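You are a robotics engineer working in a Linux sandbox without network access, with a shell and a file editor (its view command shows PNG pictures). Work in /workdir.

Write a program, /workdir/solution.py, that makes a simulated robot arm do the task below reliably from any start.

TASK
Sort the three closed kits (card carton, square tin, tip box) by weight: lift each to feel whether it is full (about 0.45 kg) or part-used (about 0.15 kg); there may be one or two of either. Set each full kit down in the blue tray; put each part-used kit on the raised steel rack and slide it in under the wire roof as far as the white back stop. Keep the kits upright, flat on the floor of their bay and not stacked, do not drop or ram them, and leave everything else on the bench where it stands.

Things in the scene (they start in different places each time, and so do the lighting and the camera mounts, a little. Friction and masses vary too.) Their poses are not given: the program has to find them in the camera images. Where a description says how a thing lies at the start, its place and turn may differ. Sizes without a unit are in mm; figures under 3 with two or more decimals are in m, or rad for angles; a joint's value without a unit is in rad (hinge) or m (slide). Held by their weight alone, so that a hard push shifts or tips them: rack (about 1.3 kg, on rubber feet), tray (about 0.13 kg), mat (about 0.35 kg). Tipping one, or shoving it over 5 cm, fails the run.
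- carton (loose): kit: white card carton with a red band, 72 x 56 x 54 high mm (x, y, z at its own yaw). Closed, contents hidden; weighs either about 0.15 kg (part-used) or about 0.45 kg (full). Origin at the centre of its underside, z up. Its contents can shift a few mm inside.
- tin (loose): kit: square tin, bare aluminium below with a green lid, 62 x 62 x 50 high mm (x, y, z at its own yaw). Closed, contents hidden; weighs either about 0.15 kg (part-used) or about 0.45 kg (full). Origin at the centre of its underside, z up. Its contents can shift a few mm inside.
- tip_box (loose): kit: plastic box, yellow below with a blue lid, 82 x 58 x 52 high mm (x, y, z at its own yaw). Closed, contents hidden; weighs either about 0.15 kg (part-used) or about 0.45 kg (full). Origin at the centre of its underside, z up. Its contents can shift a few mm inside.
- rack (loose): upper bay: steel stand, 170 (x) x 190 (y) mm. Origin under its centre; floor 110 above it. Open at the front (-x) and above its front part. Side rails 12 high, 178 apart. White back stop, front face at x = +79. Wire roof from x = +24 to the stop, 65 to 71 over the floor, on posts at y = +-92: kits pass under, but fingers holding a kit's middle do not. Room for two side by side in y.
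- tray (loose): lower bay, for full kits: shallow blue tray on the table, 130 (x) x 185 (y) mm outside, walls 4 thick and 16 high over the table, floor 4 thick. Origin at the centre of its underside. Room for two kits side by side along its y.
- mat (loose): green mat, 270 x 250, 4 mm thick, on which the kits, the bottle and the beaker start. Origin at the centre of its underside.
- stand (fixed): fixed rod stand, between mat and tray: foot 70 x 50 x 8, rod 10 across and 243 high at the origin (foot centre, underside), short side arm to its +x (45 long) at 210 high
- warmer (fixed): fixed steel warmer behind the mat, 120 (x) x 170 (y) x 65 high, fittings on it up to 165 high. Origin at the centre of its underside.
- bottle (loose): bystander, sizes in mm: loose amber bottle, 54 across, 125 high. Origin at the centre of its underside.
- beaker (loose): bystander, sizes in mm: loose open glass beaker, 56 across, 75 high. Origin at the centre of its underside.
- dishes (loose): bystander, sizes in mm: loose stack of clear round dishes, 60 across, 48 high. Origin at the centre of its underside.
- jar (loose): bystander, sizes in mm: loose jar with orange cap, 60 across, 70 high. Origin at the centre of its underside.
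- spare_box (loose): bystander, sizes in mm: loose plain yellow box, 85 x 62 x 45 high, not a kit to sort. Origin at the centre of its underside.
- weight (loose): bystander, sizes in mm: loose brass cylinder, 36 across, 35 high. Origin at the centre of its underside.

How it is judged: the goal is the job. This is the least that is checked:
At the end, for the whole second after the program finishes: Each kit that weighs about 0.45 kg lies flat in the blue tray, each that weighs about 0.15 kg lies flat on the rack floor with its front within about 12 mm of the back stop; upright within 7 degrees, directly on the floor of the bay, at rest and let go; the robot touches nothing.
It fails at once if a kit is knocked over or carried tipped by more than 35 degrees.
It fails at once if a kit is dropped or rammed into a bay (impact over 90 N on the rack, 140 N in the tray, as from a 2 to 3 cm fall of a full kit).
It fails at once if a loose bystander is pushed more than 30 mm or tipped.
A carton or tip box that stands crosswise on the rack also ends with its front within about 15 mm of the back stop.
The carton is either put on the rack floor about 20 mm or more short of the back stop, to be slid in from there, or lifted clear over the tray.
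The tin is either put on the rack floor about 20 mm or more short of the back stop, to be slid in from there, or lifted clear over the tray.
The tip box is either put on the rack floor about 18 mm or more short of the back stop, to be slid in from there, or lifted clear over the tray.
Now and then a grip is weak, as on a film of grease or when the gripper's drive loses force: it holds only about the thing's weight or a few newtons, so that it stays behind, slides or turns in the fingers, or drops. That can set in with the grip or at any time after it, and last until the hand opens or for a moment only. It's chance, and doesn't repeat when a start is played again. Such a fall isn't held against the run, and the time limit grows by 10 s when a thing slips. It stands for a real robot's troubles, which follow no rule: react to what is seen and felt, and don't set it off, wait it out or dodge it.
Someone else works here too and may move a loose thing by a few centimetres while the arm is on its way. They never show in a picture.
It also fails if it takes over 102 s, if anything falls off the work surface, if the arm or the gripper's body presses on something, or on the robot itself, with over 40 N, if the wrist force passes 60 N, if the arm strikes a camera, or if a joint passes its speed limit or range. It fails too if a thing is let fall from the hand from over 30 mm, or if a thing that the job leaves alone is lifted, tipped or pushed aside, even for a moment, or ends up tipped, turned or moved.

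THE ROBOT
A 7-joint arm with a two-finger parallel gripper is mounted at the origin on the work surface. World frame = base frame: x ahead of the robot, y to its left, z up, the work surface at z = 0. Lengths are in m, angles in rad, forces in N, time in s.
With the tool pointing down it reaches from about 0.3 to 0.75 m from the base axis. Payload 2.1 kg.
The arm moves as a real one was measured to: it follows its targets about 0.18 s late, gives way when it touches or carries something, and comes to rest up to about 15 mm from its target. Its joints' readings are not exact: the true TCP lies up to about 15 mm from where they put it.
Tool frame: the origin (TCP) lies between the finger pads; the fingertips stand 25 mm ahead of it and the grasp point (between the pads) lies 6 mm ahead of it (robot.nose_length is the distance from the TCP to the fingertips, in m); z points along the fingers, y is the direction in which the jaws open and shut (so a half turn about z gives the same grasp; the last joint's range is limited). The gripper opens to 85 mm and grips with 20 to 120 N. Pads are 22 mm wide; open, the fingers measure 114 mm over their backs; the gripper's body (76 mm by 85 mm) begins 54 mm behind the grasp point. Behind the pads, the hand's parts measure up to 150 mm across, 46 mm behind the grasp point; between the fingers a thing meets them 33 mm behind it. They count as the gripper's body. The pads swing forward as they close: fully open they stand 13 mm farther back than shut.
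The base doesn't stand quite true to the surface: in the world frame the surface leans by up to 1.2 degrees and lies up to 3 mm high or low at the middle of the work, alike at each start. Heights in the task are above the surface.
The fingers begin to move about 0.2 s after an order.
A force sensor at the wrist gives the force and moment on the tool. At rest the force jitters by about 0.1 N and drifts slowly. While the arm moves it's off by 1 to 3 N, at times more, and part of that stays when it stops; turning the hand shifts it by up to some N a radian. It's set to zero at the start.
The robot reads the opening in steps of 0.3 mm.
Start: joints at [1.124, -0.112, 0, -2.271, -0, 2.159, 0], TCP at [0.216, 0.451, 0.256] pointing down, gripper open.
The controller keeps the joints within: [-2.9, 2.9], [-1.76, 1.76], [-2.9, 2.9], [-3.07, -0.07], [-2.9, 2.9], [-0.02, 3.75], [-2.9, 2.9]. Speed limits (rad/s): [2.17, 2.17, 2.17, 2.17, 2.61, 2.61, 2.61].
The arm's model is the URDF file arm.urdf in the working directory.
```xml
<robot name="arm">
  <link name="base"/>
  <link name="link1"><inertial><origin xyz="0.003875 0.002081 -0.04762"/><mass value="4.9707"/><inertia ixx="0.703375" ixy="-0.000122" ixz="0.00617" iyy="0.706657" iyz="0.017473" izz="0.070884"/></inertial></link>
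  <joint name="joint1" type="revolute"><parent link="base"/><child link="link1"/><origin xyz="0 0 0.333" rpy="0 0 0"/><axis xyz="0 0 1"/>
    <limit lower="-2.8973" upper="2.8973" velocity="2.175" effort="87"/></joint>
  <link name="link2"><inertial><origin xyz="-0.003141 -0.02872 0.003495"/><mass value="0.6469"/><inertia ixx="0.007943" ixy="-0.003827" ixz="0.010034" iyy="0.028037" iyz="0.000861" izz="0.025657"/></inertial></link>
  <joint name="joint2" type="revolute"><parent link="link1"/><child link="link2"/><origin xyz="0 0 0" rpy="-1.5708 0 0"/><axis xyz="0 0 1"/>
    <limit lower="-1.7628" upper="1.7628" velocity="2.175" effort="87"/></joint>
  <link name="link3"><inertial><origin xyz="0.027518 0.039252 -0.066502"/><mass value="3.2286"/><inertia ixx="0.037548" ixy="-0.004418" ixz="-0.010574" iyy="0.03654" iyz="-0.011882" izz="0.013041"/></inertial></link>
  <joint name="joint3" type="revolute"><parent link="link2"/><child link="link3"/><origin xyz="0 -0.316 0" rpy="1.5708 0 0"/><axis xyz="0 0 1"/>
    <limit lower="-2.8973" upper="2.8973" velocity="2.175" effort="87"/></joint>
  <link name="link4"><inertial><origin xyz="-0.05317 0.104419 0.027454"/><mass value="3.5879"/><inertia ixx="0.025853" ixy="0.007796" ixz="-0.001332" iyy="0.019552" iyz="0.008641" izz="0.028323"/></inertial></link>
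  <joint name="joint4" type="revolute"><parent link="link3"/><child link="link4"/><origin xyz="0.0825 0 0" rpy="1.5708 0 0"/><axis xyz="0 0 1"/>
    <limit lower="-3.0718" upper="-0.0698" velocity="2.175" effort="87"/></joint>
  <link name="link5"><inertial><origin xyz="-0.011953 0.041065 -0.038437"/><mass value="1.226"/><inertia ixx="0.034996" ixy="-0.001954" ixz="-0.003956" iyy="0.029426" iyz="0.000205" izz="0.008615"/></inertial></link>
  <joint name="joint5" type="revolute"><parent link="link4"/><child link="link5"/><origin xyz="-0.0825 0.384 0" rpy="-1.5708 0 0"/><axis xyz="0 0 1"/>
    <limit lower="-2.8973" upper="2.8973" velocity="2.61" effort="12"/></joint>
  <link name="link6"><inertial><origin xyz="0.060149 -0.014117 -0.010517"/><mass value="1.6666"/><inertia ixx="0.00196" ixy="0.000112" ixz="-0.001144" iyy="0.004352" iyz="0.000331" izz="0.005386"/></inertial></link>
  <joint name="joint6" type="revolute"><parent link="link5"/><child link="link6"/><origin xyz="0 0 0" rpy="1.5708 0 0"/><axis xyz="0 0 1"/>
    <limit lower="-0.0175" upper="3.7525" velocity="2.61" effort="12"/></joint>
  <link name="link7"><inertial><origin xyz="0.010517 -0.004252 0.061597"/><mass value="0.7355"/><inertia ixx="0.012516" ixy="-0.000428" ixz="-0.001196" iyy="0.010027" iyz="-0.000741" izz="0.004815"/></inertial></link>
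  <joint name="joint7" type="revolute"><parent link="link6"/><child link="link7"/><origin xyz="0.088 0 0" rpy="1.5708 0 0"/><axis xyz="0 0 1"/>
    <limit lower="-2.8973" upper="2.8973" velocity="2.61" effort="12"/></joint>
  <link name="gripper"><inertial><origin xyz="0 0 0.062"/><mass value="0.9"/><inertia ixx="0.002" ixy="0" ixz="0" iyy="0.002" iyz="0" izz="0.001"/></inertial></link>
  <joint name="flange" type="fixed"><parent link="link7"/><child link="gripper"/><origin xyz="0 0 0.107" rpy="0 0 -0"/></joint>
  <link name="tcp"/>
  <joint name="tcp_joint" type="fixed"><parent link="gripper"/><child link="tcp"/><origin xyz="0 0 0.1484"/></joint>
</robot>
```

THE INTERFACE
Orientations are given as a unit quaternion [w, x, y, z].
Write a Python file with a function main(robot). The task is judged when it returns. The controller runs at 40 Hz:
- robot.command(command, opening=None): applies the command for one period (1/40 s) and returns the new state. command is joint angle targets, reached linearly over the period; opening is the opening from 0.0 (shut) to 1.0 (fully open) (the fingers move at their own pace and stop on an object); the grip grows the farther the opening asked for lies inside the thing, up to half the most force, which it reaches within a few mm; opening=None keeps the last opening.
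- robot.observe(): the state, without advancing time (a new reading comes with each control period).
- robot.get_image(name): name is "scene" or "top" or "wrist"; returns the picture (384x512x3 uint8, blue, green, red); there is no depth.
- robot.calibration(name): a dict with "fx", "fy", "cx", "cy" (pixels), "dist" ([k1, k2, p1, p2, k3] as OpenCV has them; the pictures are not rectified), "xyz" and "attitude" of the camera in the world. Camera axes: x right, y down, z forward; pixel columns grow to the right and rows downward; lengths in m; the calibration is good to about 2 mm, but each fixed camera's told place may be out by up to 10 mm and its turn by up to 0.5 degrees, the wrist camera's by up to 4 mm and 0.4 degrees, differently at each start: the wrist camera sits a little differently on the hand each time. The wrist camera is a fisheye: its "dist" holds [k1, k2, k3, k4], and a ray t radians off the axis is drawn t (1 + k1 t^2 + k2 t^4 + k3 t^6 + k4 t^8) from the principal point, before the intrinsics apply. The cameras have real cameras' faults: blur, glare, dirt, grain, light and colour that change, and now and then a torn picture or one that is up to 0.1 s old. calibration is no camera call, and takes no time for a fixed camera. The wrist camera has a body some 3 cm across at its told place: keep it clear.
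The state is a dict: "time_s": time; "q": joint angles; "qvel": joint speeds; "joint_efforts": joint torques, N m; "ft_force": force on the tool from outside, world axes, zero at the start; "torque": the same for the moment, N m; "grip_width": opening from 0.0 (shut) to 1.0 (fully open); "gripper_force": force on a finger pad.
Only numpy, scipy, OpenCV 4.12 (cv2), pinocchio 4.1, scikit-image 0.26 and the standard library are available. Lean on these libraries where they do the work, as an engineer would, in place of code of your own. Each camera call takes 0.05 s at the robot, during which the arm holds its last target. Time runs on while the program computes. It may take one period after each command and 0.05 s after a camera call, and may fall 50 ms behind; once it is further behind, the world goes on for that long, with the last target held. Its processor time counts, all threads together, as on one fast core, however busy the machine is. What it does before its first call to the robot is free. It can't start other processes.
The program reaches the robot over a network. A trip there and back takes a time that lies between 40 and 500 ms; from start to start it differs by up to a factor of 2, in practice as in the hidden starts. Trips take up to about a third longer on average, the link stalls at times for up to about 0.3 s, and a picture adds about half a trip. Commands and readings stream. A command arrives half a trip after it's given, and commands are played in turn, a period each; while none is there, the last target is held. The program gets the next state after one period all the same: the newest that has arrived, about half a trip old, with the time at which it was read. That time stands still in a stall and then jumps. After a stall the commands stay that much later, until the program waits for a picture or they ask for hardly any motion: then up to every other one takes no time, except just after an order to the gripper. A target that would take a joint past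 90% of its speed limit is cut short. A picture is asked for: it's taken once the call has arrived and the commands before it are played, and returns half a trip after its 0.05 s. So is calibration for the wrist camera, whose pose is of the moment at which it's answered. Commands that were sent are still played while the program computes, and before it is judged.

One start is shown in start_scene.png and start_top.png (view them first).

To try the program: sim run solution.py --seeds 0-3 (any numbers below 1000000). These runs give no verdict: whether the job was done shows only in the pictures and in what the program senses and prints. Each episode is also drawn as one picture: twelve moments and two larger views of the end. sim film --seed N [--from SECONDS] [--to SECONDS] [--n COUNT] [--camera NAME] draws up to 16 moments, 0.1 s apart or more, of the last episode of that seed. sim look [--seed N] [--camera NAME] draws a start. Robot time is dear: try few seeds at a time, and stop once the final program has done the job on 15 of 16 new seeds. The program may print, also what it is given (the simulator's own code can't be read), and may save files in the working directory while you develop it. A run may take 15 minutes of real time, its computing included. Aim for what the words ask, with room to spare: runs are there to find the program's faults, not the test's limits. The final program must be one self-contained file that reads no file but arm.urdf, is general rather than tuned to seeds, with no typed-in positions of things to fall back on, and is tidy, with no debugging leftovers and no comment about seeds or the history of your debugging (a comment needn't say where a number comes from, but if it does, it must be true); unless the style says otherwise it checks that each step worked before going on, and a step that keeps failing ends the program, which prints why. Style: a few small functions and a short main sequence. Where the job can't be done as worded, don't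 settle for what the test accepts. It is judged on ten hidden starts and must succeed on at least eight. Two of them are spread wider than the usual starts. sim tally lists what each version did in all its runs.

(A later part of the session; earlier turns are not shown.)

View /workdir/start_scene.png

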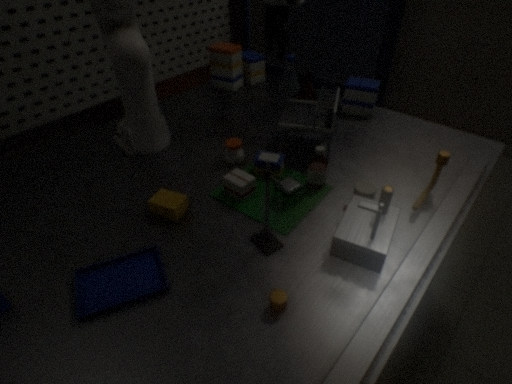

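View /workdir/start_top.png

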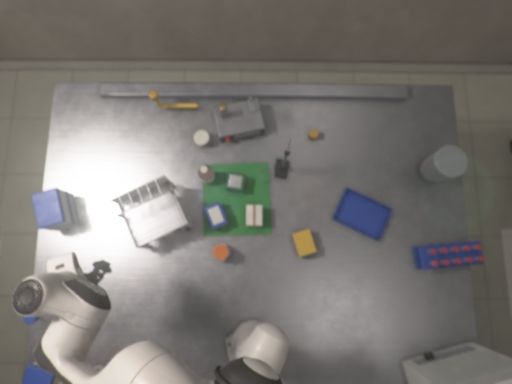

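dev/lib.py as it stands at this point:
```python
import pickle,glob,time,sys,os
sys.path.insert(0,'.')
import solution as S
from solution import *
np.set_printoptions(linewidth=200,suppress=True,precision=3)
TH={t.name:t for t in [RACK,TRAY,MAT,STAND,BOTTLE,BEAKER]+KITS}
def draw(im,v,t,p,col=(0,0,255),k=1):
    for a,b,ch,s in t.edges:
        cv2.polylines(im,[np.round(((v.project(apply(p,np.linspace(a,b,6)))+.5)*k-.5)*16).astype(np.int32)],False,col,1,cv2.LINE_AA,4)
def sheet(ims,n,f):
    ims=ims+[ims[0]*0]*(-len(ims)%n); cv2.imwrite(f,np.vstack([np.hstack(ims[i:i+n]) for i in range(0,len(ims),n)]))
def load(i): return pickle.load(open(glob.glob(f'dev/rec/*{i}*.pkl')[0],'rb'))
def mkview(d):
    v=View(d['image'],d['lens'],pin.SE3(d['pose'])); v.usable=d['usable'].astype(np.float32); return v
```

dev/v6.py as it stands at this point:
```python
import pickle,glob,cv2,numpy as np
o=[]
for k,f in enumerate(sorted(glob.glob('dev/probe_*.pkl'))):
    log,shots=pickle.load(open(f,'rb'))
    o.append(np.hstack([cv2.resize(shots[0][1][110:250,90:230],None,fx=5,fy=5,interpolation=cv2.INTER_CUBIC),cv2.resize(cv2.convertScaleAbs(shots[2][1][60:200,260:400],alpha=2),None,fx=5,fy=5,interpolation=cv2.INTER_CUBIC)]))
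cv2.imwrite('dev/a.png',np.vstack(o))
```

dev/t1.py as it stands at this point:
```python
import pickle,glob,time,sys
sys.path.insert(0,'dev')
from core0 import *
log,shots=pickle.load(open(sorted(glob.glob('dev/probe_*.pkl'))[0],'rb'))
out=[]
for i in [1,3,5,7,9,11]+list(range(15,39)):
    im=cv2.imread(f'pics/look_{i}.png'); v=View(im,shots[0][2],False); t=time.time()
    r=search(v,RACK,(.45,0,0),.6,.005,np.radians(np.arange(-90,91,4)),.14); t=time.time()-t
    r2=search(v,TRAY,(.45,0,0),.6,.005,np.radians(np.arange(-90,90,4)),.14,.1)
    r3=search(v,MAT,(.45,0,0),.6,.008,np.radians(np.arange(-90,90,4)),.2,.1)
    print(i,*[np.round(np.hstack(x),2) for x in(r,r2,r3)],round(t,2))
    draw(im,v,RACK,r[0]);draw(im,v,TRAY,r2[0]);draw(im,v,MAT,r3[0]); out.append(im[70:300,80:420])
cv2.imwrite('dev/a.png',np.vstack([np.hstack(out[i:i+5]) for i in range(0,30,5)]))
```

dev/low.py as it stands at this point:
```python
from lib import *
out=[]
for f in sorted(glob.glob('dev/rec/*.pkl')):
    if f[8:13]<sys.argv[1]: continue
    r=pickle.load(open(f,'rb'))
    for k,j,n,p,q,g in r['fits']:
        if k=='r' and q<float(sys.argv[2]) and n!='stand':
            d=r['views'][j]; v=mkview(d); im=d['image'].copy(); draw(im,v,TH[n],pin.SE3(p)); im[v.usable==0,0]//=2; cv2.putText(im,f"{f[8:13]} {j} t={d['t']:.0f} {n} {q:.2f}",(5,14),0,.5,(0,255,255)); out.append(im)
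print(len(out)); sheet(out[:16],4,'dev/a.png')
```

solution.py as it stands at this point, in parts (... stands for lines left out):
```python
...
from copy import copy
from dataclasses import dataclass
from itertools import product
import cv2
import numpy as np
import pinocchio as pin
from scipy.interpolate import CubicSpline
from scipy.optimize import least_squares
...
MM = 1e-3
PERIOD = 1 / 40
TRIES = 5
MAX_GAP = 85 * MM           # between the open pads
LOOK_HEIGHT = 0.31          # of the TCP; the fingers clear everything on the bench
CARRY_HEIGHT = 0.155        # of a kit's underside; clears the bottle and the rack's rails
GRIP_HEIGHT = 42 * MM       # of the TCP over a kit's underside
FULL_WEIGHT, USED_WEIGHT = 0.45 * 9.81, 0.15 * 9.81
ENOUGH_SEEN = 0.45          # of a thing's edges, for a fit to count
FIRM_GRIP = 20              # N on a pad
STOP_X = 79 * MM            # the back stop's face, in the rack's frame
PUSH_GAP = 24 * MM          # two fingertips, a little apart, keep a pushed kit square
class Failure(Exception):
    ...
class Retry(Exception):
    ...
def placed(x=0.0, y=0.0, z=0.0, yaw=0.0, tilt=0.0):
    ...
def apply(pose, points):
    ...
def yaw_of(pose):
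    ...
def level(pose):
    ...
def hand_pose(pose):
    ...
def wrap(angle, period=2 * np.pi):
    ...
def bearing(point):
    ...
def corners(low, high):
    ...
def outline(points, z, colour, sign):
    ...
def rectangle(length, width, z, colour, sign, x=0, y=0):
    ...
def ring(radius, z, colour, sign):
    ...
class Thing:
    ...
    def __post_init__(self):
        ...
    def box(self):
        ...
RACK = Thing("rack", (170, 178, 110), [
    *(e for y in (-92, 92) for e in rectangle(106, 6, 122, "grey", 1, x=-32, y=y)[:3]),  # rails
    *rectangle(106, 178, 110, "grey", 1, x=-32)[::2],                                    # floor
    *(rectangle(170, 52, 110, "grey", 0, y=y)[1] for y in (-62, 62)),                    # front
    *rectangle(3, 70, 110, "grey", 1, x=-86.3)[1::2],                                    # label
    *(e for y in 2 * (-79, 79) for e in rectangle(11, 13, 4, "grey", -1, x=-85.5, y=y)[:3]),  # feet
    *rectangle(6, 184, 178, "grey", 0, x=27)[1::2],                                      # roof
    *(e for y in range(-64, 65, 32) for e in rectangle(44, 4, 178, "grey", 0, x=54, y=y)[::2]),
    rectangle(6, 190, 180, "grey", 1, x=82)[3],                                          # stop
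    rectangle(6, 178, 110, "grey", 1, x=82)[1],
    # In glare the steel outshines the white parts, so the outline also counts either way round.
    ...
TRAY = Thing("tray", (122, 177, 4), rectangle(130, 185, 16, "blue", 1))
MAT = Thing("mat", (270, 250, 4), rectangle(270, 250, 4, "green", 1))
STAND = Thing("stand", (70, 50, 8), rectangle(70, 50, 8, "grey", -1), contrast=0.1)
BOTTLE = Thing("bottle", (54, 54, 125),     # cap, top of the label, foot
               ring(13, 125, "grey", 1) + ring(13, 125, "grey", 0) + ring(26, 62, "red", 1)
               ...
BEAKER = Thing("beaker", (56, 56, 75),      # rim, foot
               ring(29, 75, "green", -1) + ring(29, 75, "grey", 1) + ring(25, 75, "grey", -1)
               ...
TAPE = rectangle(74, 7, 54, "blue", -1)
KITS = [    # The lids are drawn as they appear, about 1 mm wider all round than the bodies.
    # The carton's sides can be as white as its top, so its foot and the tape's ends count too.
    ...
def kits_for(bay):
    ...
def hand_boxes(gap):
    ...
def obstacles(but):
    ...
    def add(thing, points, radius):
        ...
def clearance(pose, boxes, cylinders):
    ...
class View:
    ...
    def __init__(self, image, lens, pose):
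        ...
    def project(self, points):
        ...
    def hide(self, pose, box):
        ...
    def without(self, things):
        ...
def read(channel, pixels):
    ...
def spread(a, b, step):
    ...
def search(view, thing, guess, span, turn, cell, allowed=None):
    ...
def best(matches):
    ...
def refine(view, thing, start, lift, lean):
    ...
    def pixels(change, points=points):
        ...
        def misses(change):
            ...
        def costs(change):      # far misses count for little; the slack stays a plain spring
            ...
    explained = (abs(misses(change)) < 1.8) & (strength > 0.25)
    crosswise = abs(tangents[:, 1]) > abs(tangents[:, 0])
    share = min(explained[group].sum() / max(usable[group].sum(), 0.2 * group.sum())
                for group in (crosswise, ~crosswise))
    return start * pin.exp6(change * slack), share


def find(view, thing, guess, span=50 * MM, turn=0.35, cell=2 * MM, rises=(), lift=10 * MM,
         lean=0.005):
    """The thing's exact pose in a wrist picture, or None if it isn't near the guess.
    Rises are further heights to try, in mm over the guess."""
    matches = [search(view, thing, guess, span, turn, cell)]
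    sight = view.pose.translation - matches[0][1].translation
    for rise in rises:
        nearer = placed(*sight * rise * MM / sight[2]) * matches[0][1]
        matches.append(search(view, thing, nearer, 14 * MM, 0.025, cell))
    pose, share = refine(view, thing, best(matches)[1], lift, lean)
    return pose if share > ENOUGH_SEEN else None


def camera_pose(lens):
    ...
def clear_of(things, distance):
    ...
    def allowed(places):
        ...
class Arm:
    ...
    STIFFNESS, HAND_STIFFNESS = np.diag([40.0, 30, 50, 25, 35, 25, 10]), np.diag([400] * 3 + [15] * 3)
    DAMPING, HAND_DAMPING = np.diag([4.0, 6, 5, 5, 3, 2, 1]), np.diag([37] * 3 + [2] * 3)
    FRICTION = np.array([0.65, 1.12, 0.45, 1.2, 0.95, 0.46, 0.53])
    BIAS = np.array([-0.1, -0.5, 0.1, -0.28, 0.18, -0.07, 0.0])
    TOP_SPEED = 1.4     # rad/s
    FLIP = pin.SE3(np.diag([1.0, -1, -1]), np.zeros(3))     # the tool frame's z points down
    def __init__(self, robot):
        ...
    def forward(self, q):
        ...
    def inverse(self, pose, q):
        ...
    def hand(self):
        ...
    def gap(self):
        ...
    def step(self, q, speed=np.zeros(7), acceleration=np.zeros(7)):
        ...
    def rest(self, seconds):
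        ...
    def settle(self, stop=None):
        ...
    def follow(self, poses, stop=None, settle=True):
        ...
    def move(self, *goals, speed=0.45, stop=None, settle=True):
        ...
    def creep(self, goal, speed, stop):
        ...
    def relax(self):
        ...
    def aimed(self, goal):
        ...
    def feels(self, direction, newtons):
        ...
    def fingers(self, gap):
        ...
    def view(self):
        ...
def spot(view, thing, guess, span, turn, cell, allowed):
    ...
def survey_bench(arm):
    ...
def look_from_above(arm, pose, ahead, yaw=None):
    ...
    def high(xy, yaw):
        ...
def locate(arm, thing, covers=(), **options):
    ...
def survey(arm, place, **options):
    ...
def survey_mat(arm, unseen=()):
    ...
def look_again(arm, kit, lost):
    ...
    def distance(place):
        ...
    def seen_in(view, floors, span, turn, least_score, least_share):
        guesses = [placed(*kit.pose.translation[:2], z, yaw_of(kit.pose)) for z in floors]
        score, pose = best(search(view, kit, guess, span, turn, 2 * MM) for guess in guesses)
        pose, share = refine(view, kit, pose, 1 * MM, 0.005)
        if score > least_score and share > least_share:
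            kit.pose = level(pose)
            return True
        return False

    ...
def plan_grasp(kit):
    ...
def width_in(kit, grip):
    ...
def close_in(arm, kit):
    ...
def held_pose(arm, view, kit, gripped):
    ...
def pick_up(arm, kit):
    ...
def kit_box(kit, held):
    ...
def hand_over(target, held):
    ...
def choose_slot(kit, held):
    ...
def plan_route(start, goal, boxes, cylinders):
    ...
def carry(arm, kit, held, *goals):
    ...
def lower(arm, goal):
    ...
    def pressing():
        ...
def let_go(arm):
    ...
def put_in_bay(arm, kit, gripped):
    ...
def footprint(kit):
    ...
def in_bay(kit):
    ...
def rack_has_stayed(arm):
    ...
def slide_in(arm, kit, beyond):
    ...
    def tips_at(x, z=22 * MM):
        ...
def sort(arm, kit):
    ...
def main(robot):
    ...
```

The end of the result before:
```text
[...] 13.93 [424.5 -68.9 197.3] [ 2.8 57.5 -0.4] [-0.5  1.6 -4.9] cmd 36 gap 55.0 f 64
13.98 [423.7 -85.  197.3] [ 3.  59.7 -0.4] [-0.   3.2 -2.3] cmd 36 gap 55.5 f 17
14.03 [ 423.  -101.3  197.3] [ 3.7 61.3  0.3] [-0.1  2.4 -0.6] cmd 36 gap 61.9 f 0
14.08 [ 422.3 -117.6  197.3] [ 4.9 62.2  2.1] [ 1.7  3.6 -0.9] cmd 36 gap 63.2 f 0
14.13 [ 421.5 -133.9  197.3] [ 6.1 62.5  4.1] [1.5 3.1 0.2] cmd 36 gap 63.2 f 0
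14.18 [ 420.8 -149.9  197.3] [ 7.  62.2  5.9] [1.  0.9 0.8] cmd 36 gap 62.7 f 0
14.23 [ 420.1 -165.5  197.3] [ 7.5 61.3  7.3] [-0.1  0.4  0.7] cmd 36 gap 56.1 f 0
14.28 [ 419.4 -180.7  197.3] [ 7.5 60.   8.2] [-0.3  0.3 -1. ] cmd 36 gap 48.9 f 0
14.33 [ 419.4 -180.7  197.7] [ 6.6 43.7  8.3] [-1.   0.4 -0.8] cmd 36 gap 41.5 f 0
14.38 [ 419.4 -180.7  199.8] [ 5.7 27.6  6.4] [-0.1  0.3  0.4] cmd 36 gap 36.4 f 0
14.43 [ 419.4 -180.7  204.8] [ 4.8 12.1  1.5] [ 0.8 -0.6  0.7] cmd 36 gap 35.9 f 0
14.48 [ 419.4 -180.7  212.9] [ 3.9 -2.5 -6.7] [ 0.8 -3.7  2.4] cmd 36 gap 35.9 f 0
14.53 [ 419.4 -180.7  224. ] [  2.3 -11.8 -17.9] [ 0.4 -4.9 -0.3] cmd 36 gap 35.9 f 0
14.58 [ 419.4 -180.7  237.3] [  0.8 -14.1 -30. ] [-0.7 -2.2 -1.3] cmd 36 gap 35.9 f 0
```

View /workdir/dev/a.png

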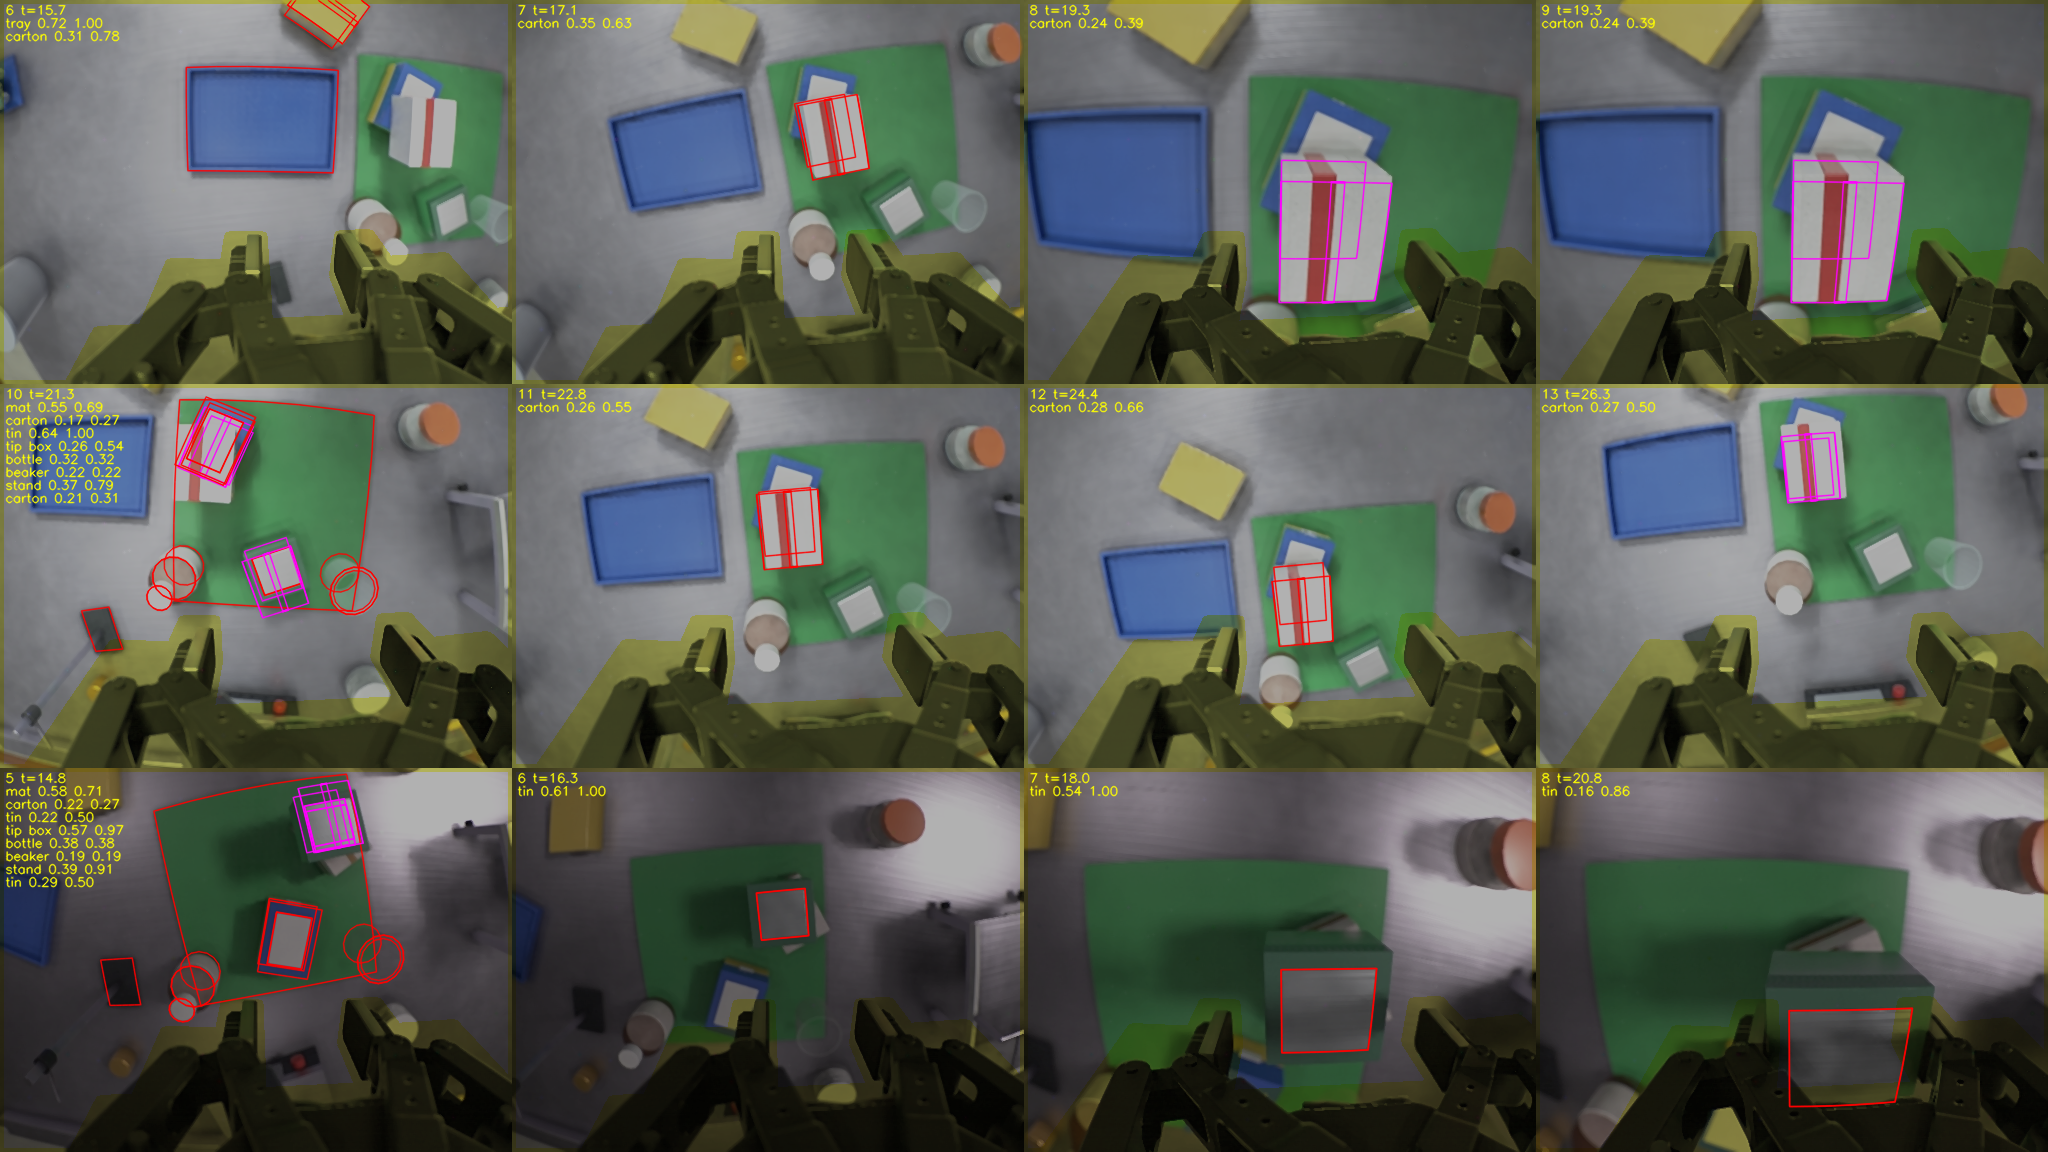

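```bash
cd /workdir; python - <<'E'
exec(open('dev/ed.py').read())
rep('''        if score > least_score and share > least_share:
''','''        lid = apply(pose, corners((-12 * MM, -12 * MM, kit.size[2]), (12 * MM, 12 * MM, kit.size[2])))
        tint = np.median(read(view.channels["blue"], view.project(lid[None])))
        if score > least_score and share > least_share and tint > -0.4:     # not the yellow box
''')
rep('''    pose, share = refine(view, thing, best(matches)[1], lift, lean)
    return pose if share > ENOUGH_SEEN else None
''','''    score, pose = best(matches)
    pose, share = refine(view, thing, pose, lift, 0.005)
    return pose if score > 0.17 and share > ENOUGH_SEEN else None
''')
rep('''rises=(), lift=10 * MM,
         lean=0.005):''','''rises=(), lift=10 * MM):''')
save()
E
cat > dev/t8.py <<'E'
from lib import *
log,shots=pickle.load(open(sorted(glob.glob('dev/probe_*.pkl'))[0],'rb'))
class A:
  class robot:
    calibration=lambda n: shots[0][2]
    get_image=lambda n: im
S.survey=lambda *a,**k: None
out=[]; held=placed(z=-.042); k=KITS[1]
for i in [1,3,5,7,9,11]+list(range(15,69)):
    im=cv2.imread(f'pics/look_{i}.png'); survey_bench(A); cy=obstacles(k)
    c=min(max(clearance(hand_over(TRAY.pose*placed(x,y,.004),held),hand_boxes(.076),cy) for x in(0,-.007,.007)) for y in(-.046,.046))
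    routes=[]
    for kit in KITS:
        room,grip,sl=plan_grasp(kit); st=hand_pose(kit.pose*grip)
        for bay in(TRAY,RACK):
            for y in(-.046,.046):
                g=hand_over(bay.pose*placed(-.035*(bay is RACK),y,.155),held); r=plan_route(st,g,hand_boxes(.06)+[kit_box(kit,held)],obstacles(kit)); routes.append(4 if r[0][2]>.3 else len(r))
    out.append((round(c*1e3),i,round(min(plan_grasp(kk)[0] for kk in KITS)*1e3),routes.count(3),routes.count(4),round(np.hypot(*TRAY.pose.translation[:2]),2),round(np.hypot(*RACK.pose.translation[:2]),2)))
out=np.array(out); print(out[np.argsort(out[:,0])][:6]); print(out.min(0),out.max(0),out.sum(0))
r=load('22119'); v=mkview(r['views'][6]); print(v.channels['blue'][15,325])
for f in sorted(glob.glob('dev/rec/*.pkl'))[6:]:
    r=pickle.load(open(f,'rb')); t=[]
    for kk,j,n,p,q,g in r['fits']:
        if kk=='r' and TH[n] in KITS and r['views'][j]['pose'][2,3]>.4:
            v=mkview(r['views'][j]); h=TH[n].size[2]; t.append(np.median(read(v.channels['blue'],v.project(apply(pin.SE3(p),corners((-.012,-.012,h),(.012,.012,h)))[None]))))
    print(round(min(t),2),end=' ')
E
OMP_NUM_THREADS=1 python dev/t8.py; cat solution.py
```

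```text
[[13.   31.   40.    2.    4.    0.71  0.59]
 [22.   66.   49.    3.    0.    0.63  0.58]
 [22.   68.   53.    3.    0.    0.59  0.65]
 [26.   55.   18.    3.    3.    0.61  0.63]
 [28.   60.   42.    3.    2.    0.63  0.7 ]
 [38.    3.   33.    7.    0.    0.64  0.65]]
[13.    1.   18.    0.    0.    0.46  0.37] [269.    68.    61.    10.     9.     0.72   0.72] [6139.   2277.   2738.    166.     26.     36.09   36.42]
-0.49974257
-0.01 -0.08 -0.02 -0.04 0.11 -0.04 0.13 -0.02 -0.02 -0.03 -0.01 -0.03 -0.01 0.1 -0.5 -0.08 """Sort three kits by weight: full ones into the tray, part-used ones under the rack's roof.

Things are found by fitting models of their edges to the pictures: roughly in the top camera,
then exactly in the wrist camera, just before the hand goes to them. A thing's pose is a pin.SE3.
A hand pose is (x, y, z, yaw, tilt), where a positive tilt points the fingers ahead of the hand.
"""
from copy import copy
from dataclasses import dataclass
from itertools import product

import cv2
import numpy as np
import pinocchio as pin
from scipy.interpolate import CubicSpline
from scipy.optimize import least_squares

cv2.setNumThreads(1)

MM = 1e-3
PERIOD = 1 / 40
TRIES = 5
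MAX_GAP = 85 * MM           # between the open pads
LOOK_HEIGHT = 0.31          # of the TCP; the fingers clear everything on the bench
CARRY_HEIGHT = 0.155        # of a kit's underside; clears the bottle and the rack's rails
GRIP_HEIGHT = 42 * MM       # of the TCP over a kit's underside
FULL_WEIGHT, USED_WEIGHT = 0.45 * 9.81, 0.15 * 9.81
ENOUGH_SEEN = 0.45          # of a thing's edges, for a fit to count
FIRM_GRIP = 20              # N on a pad
STOP_X = 79 * MM            # the back stop's face, in the rack's frame
PUSH_GAP = 24 * MM          # two fingertips, a little apart, keep a pushed kit square


class Failure(Exception):
    """The job can't go on."""


class Retry(Exception):
    """This try at a kit went wrong; look again and start over."""


# ---------------------------------------------------------------- geometry

def placed(x=0.0, y=0.0, z=0.0, yaw=0.0, tilt=0.0):
    return pin.SE3(pin.rpy.rpyToMatrix(0.0, -tilt, yaw), np.array([x, y, z], float))


def apply(pose, points):
    return points @ pose.rotation.T + pose.translation


def yaw_of(pose):
    return np.arctan2(pose.rotation[1, 0], pose.rotation[0, 0])


def level(pose):
    return placed(*pose.translation, yaw_of(pose))


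def hand_pose(pose):
    return np.r_[pose.translation, yaw_of(pose), np.arcsin(pose.rotation[2, 0])]


def wrap(angle, period=2 * np.pi):
    return (angle + period / 2) % period - period / 2


def bearing(point):
    return np.arctan2(point[1], point[0])


def corners(low, high):
    return np.array(list(product(*zip(low, high))))


# ---------------------------------------------------------------- the things

def outline(points, z, colour, sign):
    """Level edges round a counter-clockwise polygon, in mm. The sign is +1 if there is more of
    the colour inside than outside, -1 if there is less, and 0 if it can be either."""
    points = np.c_[points, np.full(len(points), z)] * MM
    return [(a, b, colour, sign) for a, b in zip(points, np.roll(points, -1, axis=0))]


def rectangle(length, width, z, colour, sign, x=0, y=0):
    """Edges in the order +y, -x, -y, +x."""
    unit = np.array([(1, 1), (-1, 1), (-1, -1), (1, -1)])
    return outline(unit * (length / 2, width / 2) + (x, y), z, colour, sign)


def ring(radius, z, colour, sign):
    angles = (np.arange(16) + 0.5) * np.pi / 8
    return outline(radius * np.c_[np.cos(angles), np.sin(angles)], z, colour, sign)


@dataclass(eq=False)
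class Thing:
    name: str
    size: tuple                 # mm; of a bay: the length and width of its floor, and its height
    edges: list
    contrast: float = 0.06      # of an edge that counts as half seen
    pose: pin.SE3 = None
    bay: "Thing" = None         # where a kit belongs, once it is weighed
    was_moved: bool = False
    done: bool = False

    def __post_init__(self):
        self.size = np.array(self.size) * MM

    def box(self):
        return self.size * (-0.5, -0.5, 0), self.size * (0.5, 0.5, 1)


RACK = Thing("rack", (170, 178, 110), [
    *(e for y in (-92, 92) for e in rectangle(106, 6, 122, "grey", 1, x=-32, y=y)[:3]),  # rails
    *rectangle(106, 178, 110, "grey", 1, x=-32)[::2],                                    # floor
    *(rectangle(170, 52, 110, "grey", 0, y=y)[1] for y in (-62, 62)),                    # front
    *rectangle(3, 70, 110, "grey", 1, x=-86.3)[1::2],                                    # label
    *(e for y in 2 * (-79, 79) for e in rectangle(11, 13, 4, "grey", -1, x=-85.5, y=y)[:3]),  # feet
    *rectangle(6, 184, 178, "grey", 0, x=27)[1::2],                                      # roof
    *(e for y in range(-64, 65, 32) for e in rectangle(44, 4, 178, "grey", 0, x=54, y=y)[::2]),
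    rectangle(6, 190, 180, "grey", 1, x=82)[3],                                          # stop
    rectangle(6, 178, 110, "grey", 1, x=82)[1],
    # In glare the steel outshines the white parts, so the outline also counts either way round.
    *(e for y in (-92, 92) for e in rectangle(170, 6, 122, "grey", 0, y=y)[::2]),
    rectangle(170, 178, 110, "grey", 0)[1],
    rectangle(6, 190, 180, "grey", 0, x=82)[3],
    rectangle(6, 178, 110, "grey", 0, x=82)[1]], contrast=0.04)
TRAY = Thing("tray", (122, 177, 4), rectangle(130, 185, 16, "blue", 1))
MAT = Thing("mat", (270, 250, 4), rectangle(270, 250, 4, "green", 1))
STAND = Thing("stand", (70, 50, 8), rectangle(70, 50, 8, "grey", -1), contrast=0.1)
BOTTLE = Thing("bottle", (54, 54, 125),     # cap, top of the label, foot
               ring(13, 125, "grey", 1) + ring(13, 125, "grey", 0) + ring(26, 62, "red", 1)
               + ring(26, 62, "grey", 0) + ring(27, 6, "green", -1), contrast=0.05)
BEAKER = Thing("beaker", (56, 56, 75),      # rim, foot
               ring(29, 75, "green", -1) + ring(29, 75, "grey", 1) + ring(25, 75, "grey", -1)
               + ring(27, 3, "green", -1), contrast=0.02)
TAPE = rectangle(74, 7, 54, "blue", -1)
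KITS = [    # The lids are drawn as they appear, about 1 mm wider all round than the bodies.
    # The carton's sides can be as white as its top, so its foot and the tape's ends count too.
    Thing("carton", (72, 56, 54), rectangle(74, 58, 54, "grey", 1) + rectangle(73, 57, 0, "grey", 1)
          + rectangle(74, 58, 54, "grey", 0)[::2] + TAPE + 7 * TAPE[1::2]),
    Thing("tin", (62, 62, 50),
          rectangle(47, 47, 50, "grey", 1) + rectangle(47, 47, 50, "green", -1)),
    Thing("tip box", (82, 58, 52),
          rectangle(84, 60, 52, "blue", 1) + rectangle(83, 59, 23, "blue", 1)
          + rectangle(61.5, 41, 52, "blue", -1) + rectangle(61.5, 41, 52, "grey", 1))]


def kits_for(bay):
    return [kit for kit in KITS if kit.bay is bay]


def hand_boxes(gap):
    """The hand as boxes about the TCP (x ahead, y along the jaws, z up)."""
    half = gap / 2 / MM
    boxes = [((-38, -43, 48), (38, 43, 140)),           # body
             ((-95, -40, 100), (-40, 0, 140)),          # camera
             ((-50, -50, 140), (50, 50, 400))]          # wrist
    for side in (-1, 1):
        boxes += [((-11, side * half, -22), (11, side * (half + 15), 20)),      # finger
                  ((-20, side * half, 20), (20, side * (half + 32), 90))]       # knuckle
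    return [np.sort(box, axis=0) * MM for box in boxes]


def obstacles(but):
    """What the hand could hit, as upright cylinders: rows of (x, y, top, radius)."""
    rows = []

    def add(thing, points, radius):
        if thing.pose is not None and thing is not but:
            rows.extend((*point, radius) for point in apply(thing.pose, np.array(points)))

    add(BOTTLE, [(0, 0, 100 * MM)], 27 * MM)
    add(BOTTLE, [(0, 0, 125 * MM)], 15 * MM)
    add(BEAKER, [(0, 0, 75 * MM)], 28 * MM)
    add(STAND, [(0, 0, 250 * MM), (20 * MM, 0, 225 * MM), (40 * MM, 0, 225 * MM)], 10 * MM)
    across = np.linspace(-92, 92, 9) * MM
    add(RACK, [(x, y, 181 * MM) for x in (30 * MM, 80 * MM) for y in across], 6 * MM)
    add(RACK, [(x, y, 122 * MM) for x in 0.9 * across for y in across[::8]], 4 * MM)
    for kit in KITS:
        length, width, height = kit.size - (20 * MM, 20 * MM, 0)
        add(kit, list(product(np.linspace(-length, length, 4) / 2,
                              np.linspace(-width, width, 4) / 2, [height])), 12 * MM)
    return np.array(rows)


def clearance(pose, boxes, cylinders):
    """The least room beside the boxes, with the hand at this pose or anywhere above it."""
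    tops = apply(placed(*pose[:4]).inverse(), cylinders[:, :3])
    room = np.inf
    for low, high in boxes:
        beside = np.linalg.norm((tops - np.clip(tops, low, high))[:, :2], axis=1) - cylinders[:, 3]
        room = beside.min(initial=room, where=tops[:, 2] > low[2])
    return room


# ---------------------------------------------------------------- seeing

class View:
    """One picture: its colour channels, its camera's pose, and which of its pixels are of use."""

    def __init__(self, image, lens, pose):
        self.lens, self.pose = lens, pose
        b, g, r = cv2.split(cv2.GaussianBlur(image.astype(np.float32), (0, 0), 0.7))
        grey = (b + g + r) / 3
        light = cv2.blur(cv2.blur(grey, (21, 21)), (21, 21)) + 15
        self.channels = {"grey": grey / light, "blue": (b - r) / light,
                         "green": (g - (r + b) / 2) / light, "red": (r - g) / light}
        self.usable = np.pad(np.ones_like(grey)[4:-4, 4:-4], 4)

    def project(self, points):
        """World points to pixels. (OpenCV's routines are too slow here, as they add Jacobians.)"""
        local = apply(self.pose.inverse(), points)
        depth = np.maximum(local[..., 2], 0.01)
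        x, y = local[..., 0] / depth, local[..., 1] / depth
        r2, k = x * x + y * y + 1e-12, self.lens["dist"]
        if len(k) == 4:
            angle = np.arctan(np.sqrt(r2))
            scale = angle * np.polyval([*k[::-1], 1], angle ** 2) / np.sqrt(r2)
            u, v = x * scale, y * scale
        else:
            scale = np.polyval([k[4], k[1], k[0], 1], np.minimum(r2, 1.5))
            u = x * scale + 2 * k[2] * x * y + k[3] * (r2 + 2 * x * x)
            v = y * scale + 2 * k[3] * x * y + k[2] * (r2 + 2 * y * y)
        return np.stack([self.lens["fx"] * u + self.lens["cx"],
                         self.lens["fy"] * v + self.lens["cy"]], axis=-1)

    def hide(self, pose, box):
        """Leave out the pixels that a box covers."""
        hull = cv2.convexHull(self.project(apply(pose, corners(*box))).astype(np.int32))
        cv2.fillConvexPoly(self.usable, hull, 0)
        cv2.polylines(self.usable, [hull], True, 0, 9)

    def without(self, things):
        view = copy(self)
        view.usable = self.usable.copy()
        for thing in things:
            view.hide(thing.pose, thing.box())
        return view


def read(channel, pixels):
    return cv2.remap(channel, pixels.astype(np.float32), None, cv2.INTER_LINEAR,
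                     borderMode=cv2.BORDER_REPLICATE)


def spread(a, b, step):
    count = max(1, round(np.linalg.norm(b - a) / step))
    return a + np.outer((np.arange(count) + 0.5) / count, b - a)


def search(view, thing, guess, span, turn, cell, allowed=None):
    """The best (score, pose) over a grid of shifts and turns from a guess. The picture is laid
    on the plane of each edge; edges along x and edges along y must both match for a good score."""
    radius = max(np.linalg.norm(end[:2]) for edge in thing.edges for end in edge[:2])
    steps, rim = int(span / cell), int(radius / cell) + 2
    axis, side = np.arange(-steps - rim, steps + rim + 1) * cell, 2 * steps + 1
    grid = np.dstack(np.meshgrid(axis, axis, [0.0], indexing="ij"))
    layers = {}
    for z, colour in {(a[2], colour) for a, _, colour, _ in thing.edges}:
        pixels = view.project(apply(guess, grid + (0, 0, z)))
        slope = np.array(np.gradient(read(view.channels[colour], pixels)))
        usable = read(view.usable, pixels)
        layers[z, colour] = np.array([*slope * usable / (np.hypot(*slope) + thing.contrast), usable])
    barred = 0 if allowed is None else ~allowed(apply(guess, grid[rim:-rim, rim:-rim]))
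    strokes = [(spread(a, b, 3 * cell) / cell, (b - a) / np.linalg.norm(b - a), a[2], colour, sign)
               for a, b, colour, sign in thing.edges]
    matches = []
    for yaw in np.linspace(-turn, turn, 2 * round(turn * radius / (1.5 * cell)) + 1):
        sums, counts = np.zeros((2, 2, side, side), np.float32), np.zeros((2, 1, 1))
        rotation = placed(yaw=yaw).rotation[:2]
        for points, tangent, z, colour, sign in strokes:
            cells = np.round(points @ rotation.T).astype(int) + rim
            low, high = cells.min(axis=0), cells.max(axis=0) + side
            gx, gy, usable = layers[z, colour][:, low[0]:high[0], low[1]:high[1]]
            tx, ty = (rotation @ tangent).tolist()
            across = gy * tx - gx * ty
            match = np.array([sign * across if sign else abs(across) - abs(gx * tx + gy * ty), usable])
            group = int(abs(tangent[1]) > abs(tangent[0]))
            counts[group] += len(cells)
            for i, j in (cells - low).tolist():
                sums[group] += match[:, i:i + side, j:j + side]
        means = np.maximum(sums[:, 0], 0) / (0.8 * sums[:, 1] + 0.2 * counts)
        score = np.sqrt(means.prod(axis=0)) - barred
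        i, j = np.unravel_index(score.argmax(), score.shape)
        matches.append((score[i, j], guess * placed(axis[i + rim], axis[j + rim], 0, yaw)))
    return best(matches)


def best(matches):
    return max(matches, key=lambda match: match[0])


def refine(view, thing, start, lift, lean):
    """Fit a pose to the edges near it, letting it rise by about lift and tip by about lean. Returns
    the pose and the share of the edges in view that it explains, along x or y, whichever is less."""
    samples = [(point, (b - a) / np.linalg.norm(b - a), colour, sign)
               for a, b, colour, sign in thing.edges for point in spread(a, b, 3 * MM)]
    points, tangents, colours, signs = map(np.array, zip(*samples))
    slack = np.array([20 * MM, 20 * MM, lift, lean, lean, 0.2])
    change, rows = np.zeros(6), np.arange(len(points))
    facing = np.cross(start.actInv(view.pose).translation - points, tangents)[:, 2] > 0
    exposed = facing | (points[:, 2] >= thing.size[2])      # a thing hides its far, lower edges

    def pixels(change, points=points):
        return view.project(apply(start * pin.exp6(change * slack), points))

    for reach in (7, 4, 3):
        at = pixels(change)
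        along = pixels(change, points + tangents * MM) - at
        along /= np.linalg.norm(along, axis=1, keepdims=True)
        inward = along[:, ::-1] * (1, -1)
        offsets = np.arange(-reach - 1, reach + 1.1, 0.25)
        lines = at[:, None] + offsets[:, None] * inward[:, None]
        profile = np.zeros(lines.shape[:2])
        for colour, shift in product(set(colours), (-2, 0, 2)):
< truncated lines 325-608 >
...else None
    STAND.pose = find(view, STAND, STAND.pose, span=40 * MM, lift=1 * MM) or STAND.pose
    return view


def look_again(arm, kit, lost):
    """Find a kit again: just where the hand put it or, if it is lost, anywhere round there."""
    def distance(place):
        return np.linalg.norm((kit.pose.translation - place.pose.translation)[:2])

    def seen_in(view, floors, span, turn, least_score, least_share):
        guesses = [placed(*kit.pose.translation[:2], z, yaw_of(kit.pose)) for z in floors]
        score, pose = best(search(view, kit, guess, span, turn, 2 * MM) for guess in guesses)
        pose, share = refine(view, kit, pose, 1 * MM, 0.005)
        lid = apply(pose, corners((-12 * MM, -12 * MM, kit.size[2]), (12 * MM, 12 * MM, kit.size[2])))
        tint = np.median(read(view.channels["blue"], view.project(lid[None])))
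        if score > least_score and share > least_share and tint > -0.4:     # not the yellow box
            kit.pose = level(pose)
            return True
        return False

    arm.load = 0.0
    place = min((MAT, TRAY, RACK), key=distance)
    view = survey_mat(arm) if place is MAT else survey(arm, place)
    floor, bench = (thing.pose.translation[2] + thing.size[2] for thing in (place, MAT))
    if not lost and seen_in(view, [floor], 30 * MM, 0.3, 0.2, 0.3):
        return
    floors = [floor, bench] if place is RACK else [bench]
    if seen_in(view, floors, 0.14, np.pi / 2, 0.4, ENOUGH_SEEN):
        return
    for ahead in (25 * MM, -60 * MM, 90 * MM):
        look_from_above(arm, kit.pose, ahead)
        if seen_in(arm.view(), [*floors, bench + kit.size[2]], 0.18, np.pi / 2, 0.28, 0.55):
            return
    raise Failure(f"can't find the {kit.name} standing upright")


# ---------------------------------------------------------------- picking up

def plan_grasp(kit):
    """The grasp that best trades room beside the hand against slack between the fingers:
    (room, grip, slack), where the grip is the hand's pose in the kit's frame."""
    cylinders, options = obstacles(but=kit), []
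    slacks = (12,) if BOTTLE.pose is None or BEAKER.pose is None else (23, 17, 12, 9)
    for quarter, shift, slack in product(range(4), np.arange(-18, 19, 6) * MM, np.array(slacks) * MM):
        length, width = np.roll(kit.size[:2], quarter)
        grip = placed(yaw=quarter * np.pi / 2) * placed(x=shift, z=GRIP_HEIGHT)
        pose = hand_pose(kit.pose * grip)
        twist = abs(wrap(pose[3] - bearing(pose)))
        if width + slack < MAX_GAP + 0.5 * MM and abs(shift) < length / 2 - 17 * MM and twist < 2.0:
            room = clearance(pose, hand_boxes(width + slack), cylinders)
            merit = min(room, 18 * MM) + 0.35 * slack - 0.2 * abs(shift) - 2 * MM * twist - 0.4 * width
            options.append((merit, room, grip, slack))
    return best(options)[1:]


def width_in(kit, grip):
    return abs(grip.rotation[:, 1]) @ kit.size


def close_in(arm, kit):
    """Bring the open fingers down round a kit, and return the grip."""
    room, grip, slack = plan_grasp(kit)
    if room < -3 * MM:
        raise Failure(f"no room for the hand round the {kit.name}")
    arm.opening = min(1.0, (width_in(kit, grip) + slack) / MAX_GAP)
    hover, planned_for = placed(z=kit.size[2] - GRIP_HEIGHT + 38 * MM) * grip, kit.pose
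    goal = hand_pose(kit.pose * hover)
    arm.move(np.r_[goal[:2], arm.pose[2] - 30 * MM, goal[3:]], goal)
    for _ in range(3):
        if not locate(arm, kit, span=35 * MM, turn=0.3, rises=(-6, 6)):
            raise Retry("it is not under the hand")
        shift = np.linalg.norm((kit.pose.translation - planned_for.translation)[:2])
        if shift > max(room, 12 * MM) and not kit.was_moved:
            kit.was_moved = True
            raise Retry("it has been moved, so the grasp needs planning again")
        off = arm.hand().actInv(kit.pose * hover)
        if (abs(off.translation[:2]) < (10 * MM, 0.25 * slack)).all() and abs(yaw_of(off)) < 0.04:
            break
        arm.move(arm.aimed(hand_pose(kit.pose * hover)))
    if arm.move(arm.aimed(hand_pose(kit.pose * grip)), speed=0.09, stop=arm.feels((0, 0, 1), 4.0)):
        arm.relax()
        raise Retry("a finger met something on the way down")
    return grip


def held_pose(arm, view, kit, gripped):
    """The kit's pose in the hand as the camera shows it, or None. Since it was gripped it may
    have slid down and swung in the fingers."""
    matches = []
    for slide, swing in product(np.arange(0, 26, 5) * MM, (0, -0.2, 0.2)):
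        guess = arm.hand() * placed(z=-slide, tilt=swing) * gripped
        score, pose = search(view, kit, guess, 6 * MM, 0, 1.5 * MM)
        matches.append((score - 0.5 * abs(swing) - slide, pose))
    pose, share = refine(view, kit, best(matches)[1], 5 * MM, 0.03)
    return arm.hand().actInv(pose) if share > 0.35 else None


def pick_up(arm, kit):
    """Grip a kit, lift it a little and weigh it. Returns its pose in the hand."""
    grip = close_in(arm, kit)
    gripped, width = grip.inverse(), width_in(kit, grip)
    arm.unloaded = arm.rest(0.1)[2]
    arm.fingers(width - 20 * MM)
    grasp, arm.load = arm.pose, (FULL_WEIGHT + USED_WEIGHT) / 2
    if abs(arm.gap() - width) > 5 * MM:
        let_go(arm)
        raise Retry("the fingers did not close on its sides")
    arm.move(grasp + (0, 0, 22 * MM, 0, 0), speed=0.1)
    held = held_pose(arm, arm.view(), kit, gripped)
    weight = arm.unloaded - arm.rest(0.2)[2]
    nearest = min(FULL_WEIGHT, USED_WEIGHT, key=lambda w: abs(w - weight))
    moved = held is None or np.linalg.norm(held.translation - gripped.translation) > 11 * MM
    unclear = abs(weight - nearest) > 0.7 + 0.12 * nearest
    if moved or unclear or arm.state["gripper_force"] < FIRM_GRIP:
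        if arm.gap() > width - 5 * MM:
            lower(arm, grasp)
        let_go(arm)
        raise Retry(f"it did not come up firmly held ({weight:.1f} N felt)")
    arm.load, kit.bay = weight, TRAY if nearest == FULL_WEIGHT else RACK
    print(f"{kit.name}: {weight / 9.81:.2f} kg, goes to the {kit.bay.name}")
    # The jaws centre the kit, so any sideways offset seen is an error in the camera's mount.
    centred = placed(y=-np.clip(held.translation[1], -4 * MM, 4 * MM))
    arm.mount = centred * arm.mount
    return centred * placed(*held.translation, yaw_of(gripped))


# ---------------------------------------------------------------- putting down

def kit_box(kit, held):
    points = apply(held, corners(*kit.box()))
    return points.min(axis=0), points.max(axis=0)


def hand_over(target, held):
    """The hand pose that puts the held kit at a target, level, with the jaws along its y."""
    lean = np.arctan2(held.rotation[0, 2], held.rotation[2, 2])
    tilt = np.clip(lean, -0.25, 0.25) if abs(lean) > 0.1 else 0.0
    return hand_pose(target * placed(tilt=tilt) * placed(*-held.translation))


def choose_slot(kit, held):
    """A free place for the kit on the floor of its bay, in the bay's frame."""
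    bay, (low, high) = kit.bay, kit_box(kit, held)
    y = (bay.size[1] - (high - low)[1]) / 2 - 12 * MM
    taken = [np.sign(bay.pose.actInv(other.pose).translation[1])
             for other in kits_for(bay) if other.done]
    slots = [placed(x * MM, side * y, bay.size[2]) for side in (-1, 1) if side not in taken
             for x in (((high - low)[0] / 2 / MM - 73,) if bay is RACK else (0, -7, 7))]
    if not slots:
        raise Failure(f"no room left in the {bay.name}")
    boxes, cylinders = hand_boxes(MAX_GAP), obstacles(but=kit)
    return max(slots, key=lambda slot: min(
        25 * MM, clearance(hand_over(bay.pose * slot, held), boxes, cylinders)))


def plan_route(start, goal, boxes, cylinders):
    """Waypoints at the goal's height that bend towards the base as far as it takes to keep clear
    of tall things; failing that, a way over them."""
    start = np.r_[start[:2], goal[2], start[3:]]
    needed = min(40 * MM, *(clearance(pose, boxes, cylinders) - 3 * MM for pose in (start, goal)))
    for pull, share in product((0, 0.05, 0.1, 0.15), (0.5, 0.2, 0.8)):
        via = start + share * (goal - start)
        via[:2] *= max(0.32 / np.hypot(*via[:2]), 1 - pull / np.hypot(*via[:2]))
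        path = np.r_[np.linspace(start, via, 10), np.linspace(via, goal, 10)]
        if min(clearance(pose, boxes, cylinders) for pose in path) >= needed:
            return [start, via, goal] if pull else [start, goal]
    return [np.r_[pose[:2], LOOK_HEIGHT + 20 * MM, pose[3:]] for pose in (start, goal)] + [goal]


def carry(arm, kit, held, *goals):
    """Move with the kit in the hand, and check that it is still there."""
    gap = arm.gap()
    lost = arm.move(*goals, speed=0.35, stop=lambda: arm.gap() < gap - 6 * MM)
    kit.pose = arm.hand() * held
    if lost or arm.unloaded - arm.rest(0.1)[2] < 0.4 * arm.load:
        raise Retry("it slipped from the fingers")


def lower(arm, goal):
    """Lower the held kit until something takes its weight; returns how far over the goal that was."""
    def pressing():
        return arm.state["ft_force"][2] > arm.unloaded + 1.5

    weight = arm.load
    arm.move(goal + (0, 0, 7 * MM, 0, 0), speed=0.09, stop=pressing, settle=False)
    for _ in range(3):
        arm.creep(goal - (0, 0, 16 * MM, 0, 0), 0.025, pressing)
        arm.load = 0.0
        supported = arm.rest(0.3)[2] > arm.unloaded - 0.4 * weight
        arm.load = weight
        if supported:
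            return arm.hand().translation[2] - goal[2]
    raise Failure("felt no floor under the kit")


def let_go(arm):
    arm.load = 0.0
    arm.relax()
    arm.fingers(arm.gap() + 14 * MM)


def put_in_bay(arm, kit, gripped):
    """Carry the kit over its place, come lower while the camera keeps track of the bay and of
    how the kit sits in the hand, and set it down."""
    bay, slot, held, touches = kit.bay, choose_slot(kit, gripped), gripped, 0
    goal = hand_over(bay.pose * slot * placed(z=CARRY_HEIGHT - bay.size[2]), held)
    boxes = hand_boxes(arm.gap()) + [kit_box(kit, held)]
    carry(arm, kit, held, *plan_route(arm.pose, goal, boxes, obstacles(but=kit)))
    for _ in range(6):
        view = arm.view()
        seen = held_pose(arm, view, kit, gripped) or held
        if seen.translation[2] < gripped.translation[2] - 7 * MM or seen.rotation[2, 2] < np.cos(0.1):
            held = seen
        kit.pose = arm.hand() * held
        seen = find(view.without(kits_for(bay)), bay, bay.pose, turn=0.25, rises=(-5, 5))
        if seen is None:
            carry(arm, kit, held, arm.pose + (0, 0, 30 * MM, 0, 0))
            continue
        bay.pose = level(seen)
        goal = arm.aimed(hand_over(bay.pose * slot, held))
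        off = goal - arm.pose
        if np.hypot(*off[:2]) < 12 * MM and abs(off[3:]).max() < 0.07 and off[2] > -60 * MM:
            # An early touch means a wall or a rail, unless a fresh look changes nothing.
            touches += 1
            if lower(arm, goal) < 9 * MM or touches > 1:
                kit.pose = level(arm.hand() * held)
                return let_go(arm)
        hover = goal + (0, 0, 35 * MM, 0, 0)
        above = np.r_[hover[:2], arm.pose[2] - 30 * MM, hover[3:]]
        carry(arm, kit, held, *([above, hover] if above[2] > hover[2] else [hover]))
    raise Failure(f"can't bring the {kit.name} down in the {bay.name}")


def footprint(kit):
    """The lowest and the highest corner of a kit's box in its bay's frame."""
    return kit_box(kit, kit.bay.pose.actInv(kit.pose))


def in_bay(kit):
    """Whether a kit stands on the floor of its bay, in one half of it, and square to it."""
    if kit.bay is None:
        return False
    (low, high), (length, width, floor) = footprint(kit), kit.bay.size
    overhang = 15 * MM if kit.bay is RACK else 2 * MM
    return (max(-low[0], high[0]) < length / 2 + overhang and abs(low[2] - floor) < 15 * MM
            and max(-low[1], high[1]) < width / 2 + 2 * MM and max(low[1], -high[1]) > 3 * MM
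            and abs(wrap(yaw_of(kit.pose) - yaw_of(kit.bay.pose), np.pi / 2)) < 0.25)


def rack_has_stayed(arm):
    """Whether a look from close by still matches the rack best where it was."""
    pose = search(arm.view().without(kits_for(RACK)), RACK, RACK.pose, 40 * MM, 0.1, 2 * MM)[1]
    return np.linalg.norm(pose.translation - RACK.pose.translation) < 7 * MM


def slide_in(arm, kit, beyond):
    """Get the fingertips behind a kit on the rack's floor and push until the back stop is felt,
    but no farther than a little beyond where it should be."""
    low, high = footprint(kit)
    y, turn = (low[1] + high[1]) / 2, yaw_of(kit.pose) - yaw_of(RACK.pose)
    length = kit.size[round(turn / (np.pi / 2)) % 2]

    def tips_at(x, z=22 * MM):
        """The hand pose that puts the pads' leading corner there. The nearer the roof, the
        farther the hand leans back, to keep the knuckles clear of it."""
        tilt = np.interp(x, (-80 * MM, 10 * MM), (0.08, 0.35))
        return hand_pose(RACK.pose * placed(x, y, RACK.size[2] + z, 0, tilt)
                         * placed(x=-11 * MM, z=24.5 * MM))

    behind = tips_at(low[0] - 14 * MM)
    arm.move(np.r_[behind[:2], arm.pose[2] + 8 * MM, behind[3:]], speed=0.25, settle=False)
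    arm.opening = PUSH_GAP / MAX_GAP
    arm.move(behind, speed=0.25)
    arm.fingers(PUSH_GAP)
    resists = arm.feels(-RACK.pose.rotation[:, 0], 3.0)
    near, home = (arm.aimed(tips_at(STOP_X - length + x)) for x in (-9 * MM, beyond))
    arm.move(near, speed=0.1, stop=resists, settle=False)
    arm.creep(home, 0.015, resists)
    kit.pose = RACK.pose * placed(STOP_X - length / 2, y, RACK.size[2], turn)
    arm.move(tips_at(-25 * MM, 35 * MM), settle=False)
    arm.opening = 1.0


# ---------------------------------------------------------------- the job

def sort(arm, kit):
    """Put one kit where its weight says, and see that it is there."""
    beyond = 4 * MM
    for _ in range(TRIES):
        try:
            if not in_bay(kit):
                put_in_bay(arm, kit, pick_up(arm, kit))
                if kit.bay is RACK and not rack_has_stayed(arm):
                    look_again(arm, kit, lost=False)
            if kit.bay is RACK and in_bay(kit):
                slide_in(arm, kit, beyond)
                beyond += 3 * MM
            look_again(arm, kit, lost=False)
        except Retry as why:
            print(f"{kit.name}: {why}")
            look_again(arm, kit, lost=True)
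        if in_bay(kit) and (kit.bay is TRAY or footprint(kit)[1][0] > STOP_X - 6 * MM):
            kit.done = True
            return
    raise Failure(f"the {kit.name} is not in its place after {TRIES} tries")


def main(robot):
    arm = Arm(robot)
    try:
        survey_bench(arm)
        for turn in range(len(KITS)):
            survey_mat(arm, unseen=[] if turn else [TRAY, STAND, *KITS])
            sort(arm, max((kit for kit in KITS if not kit.done), key=lambda k: plan_grasp(k)[0]))
        print("all three kits are sorted")
    except Failure as why:
        print(f"stopped: {why}")
```

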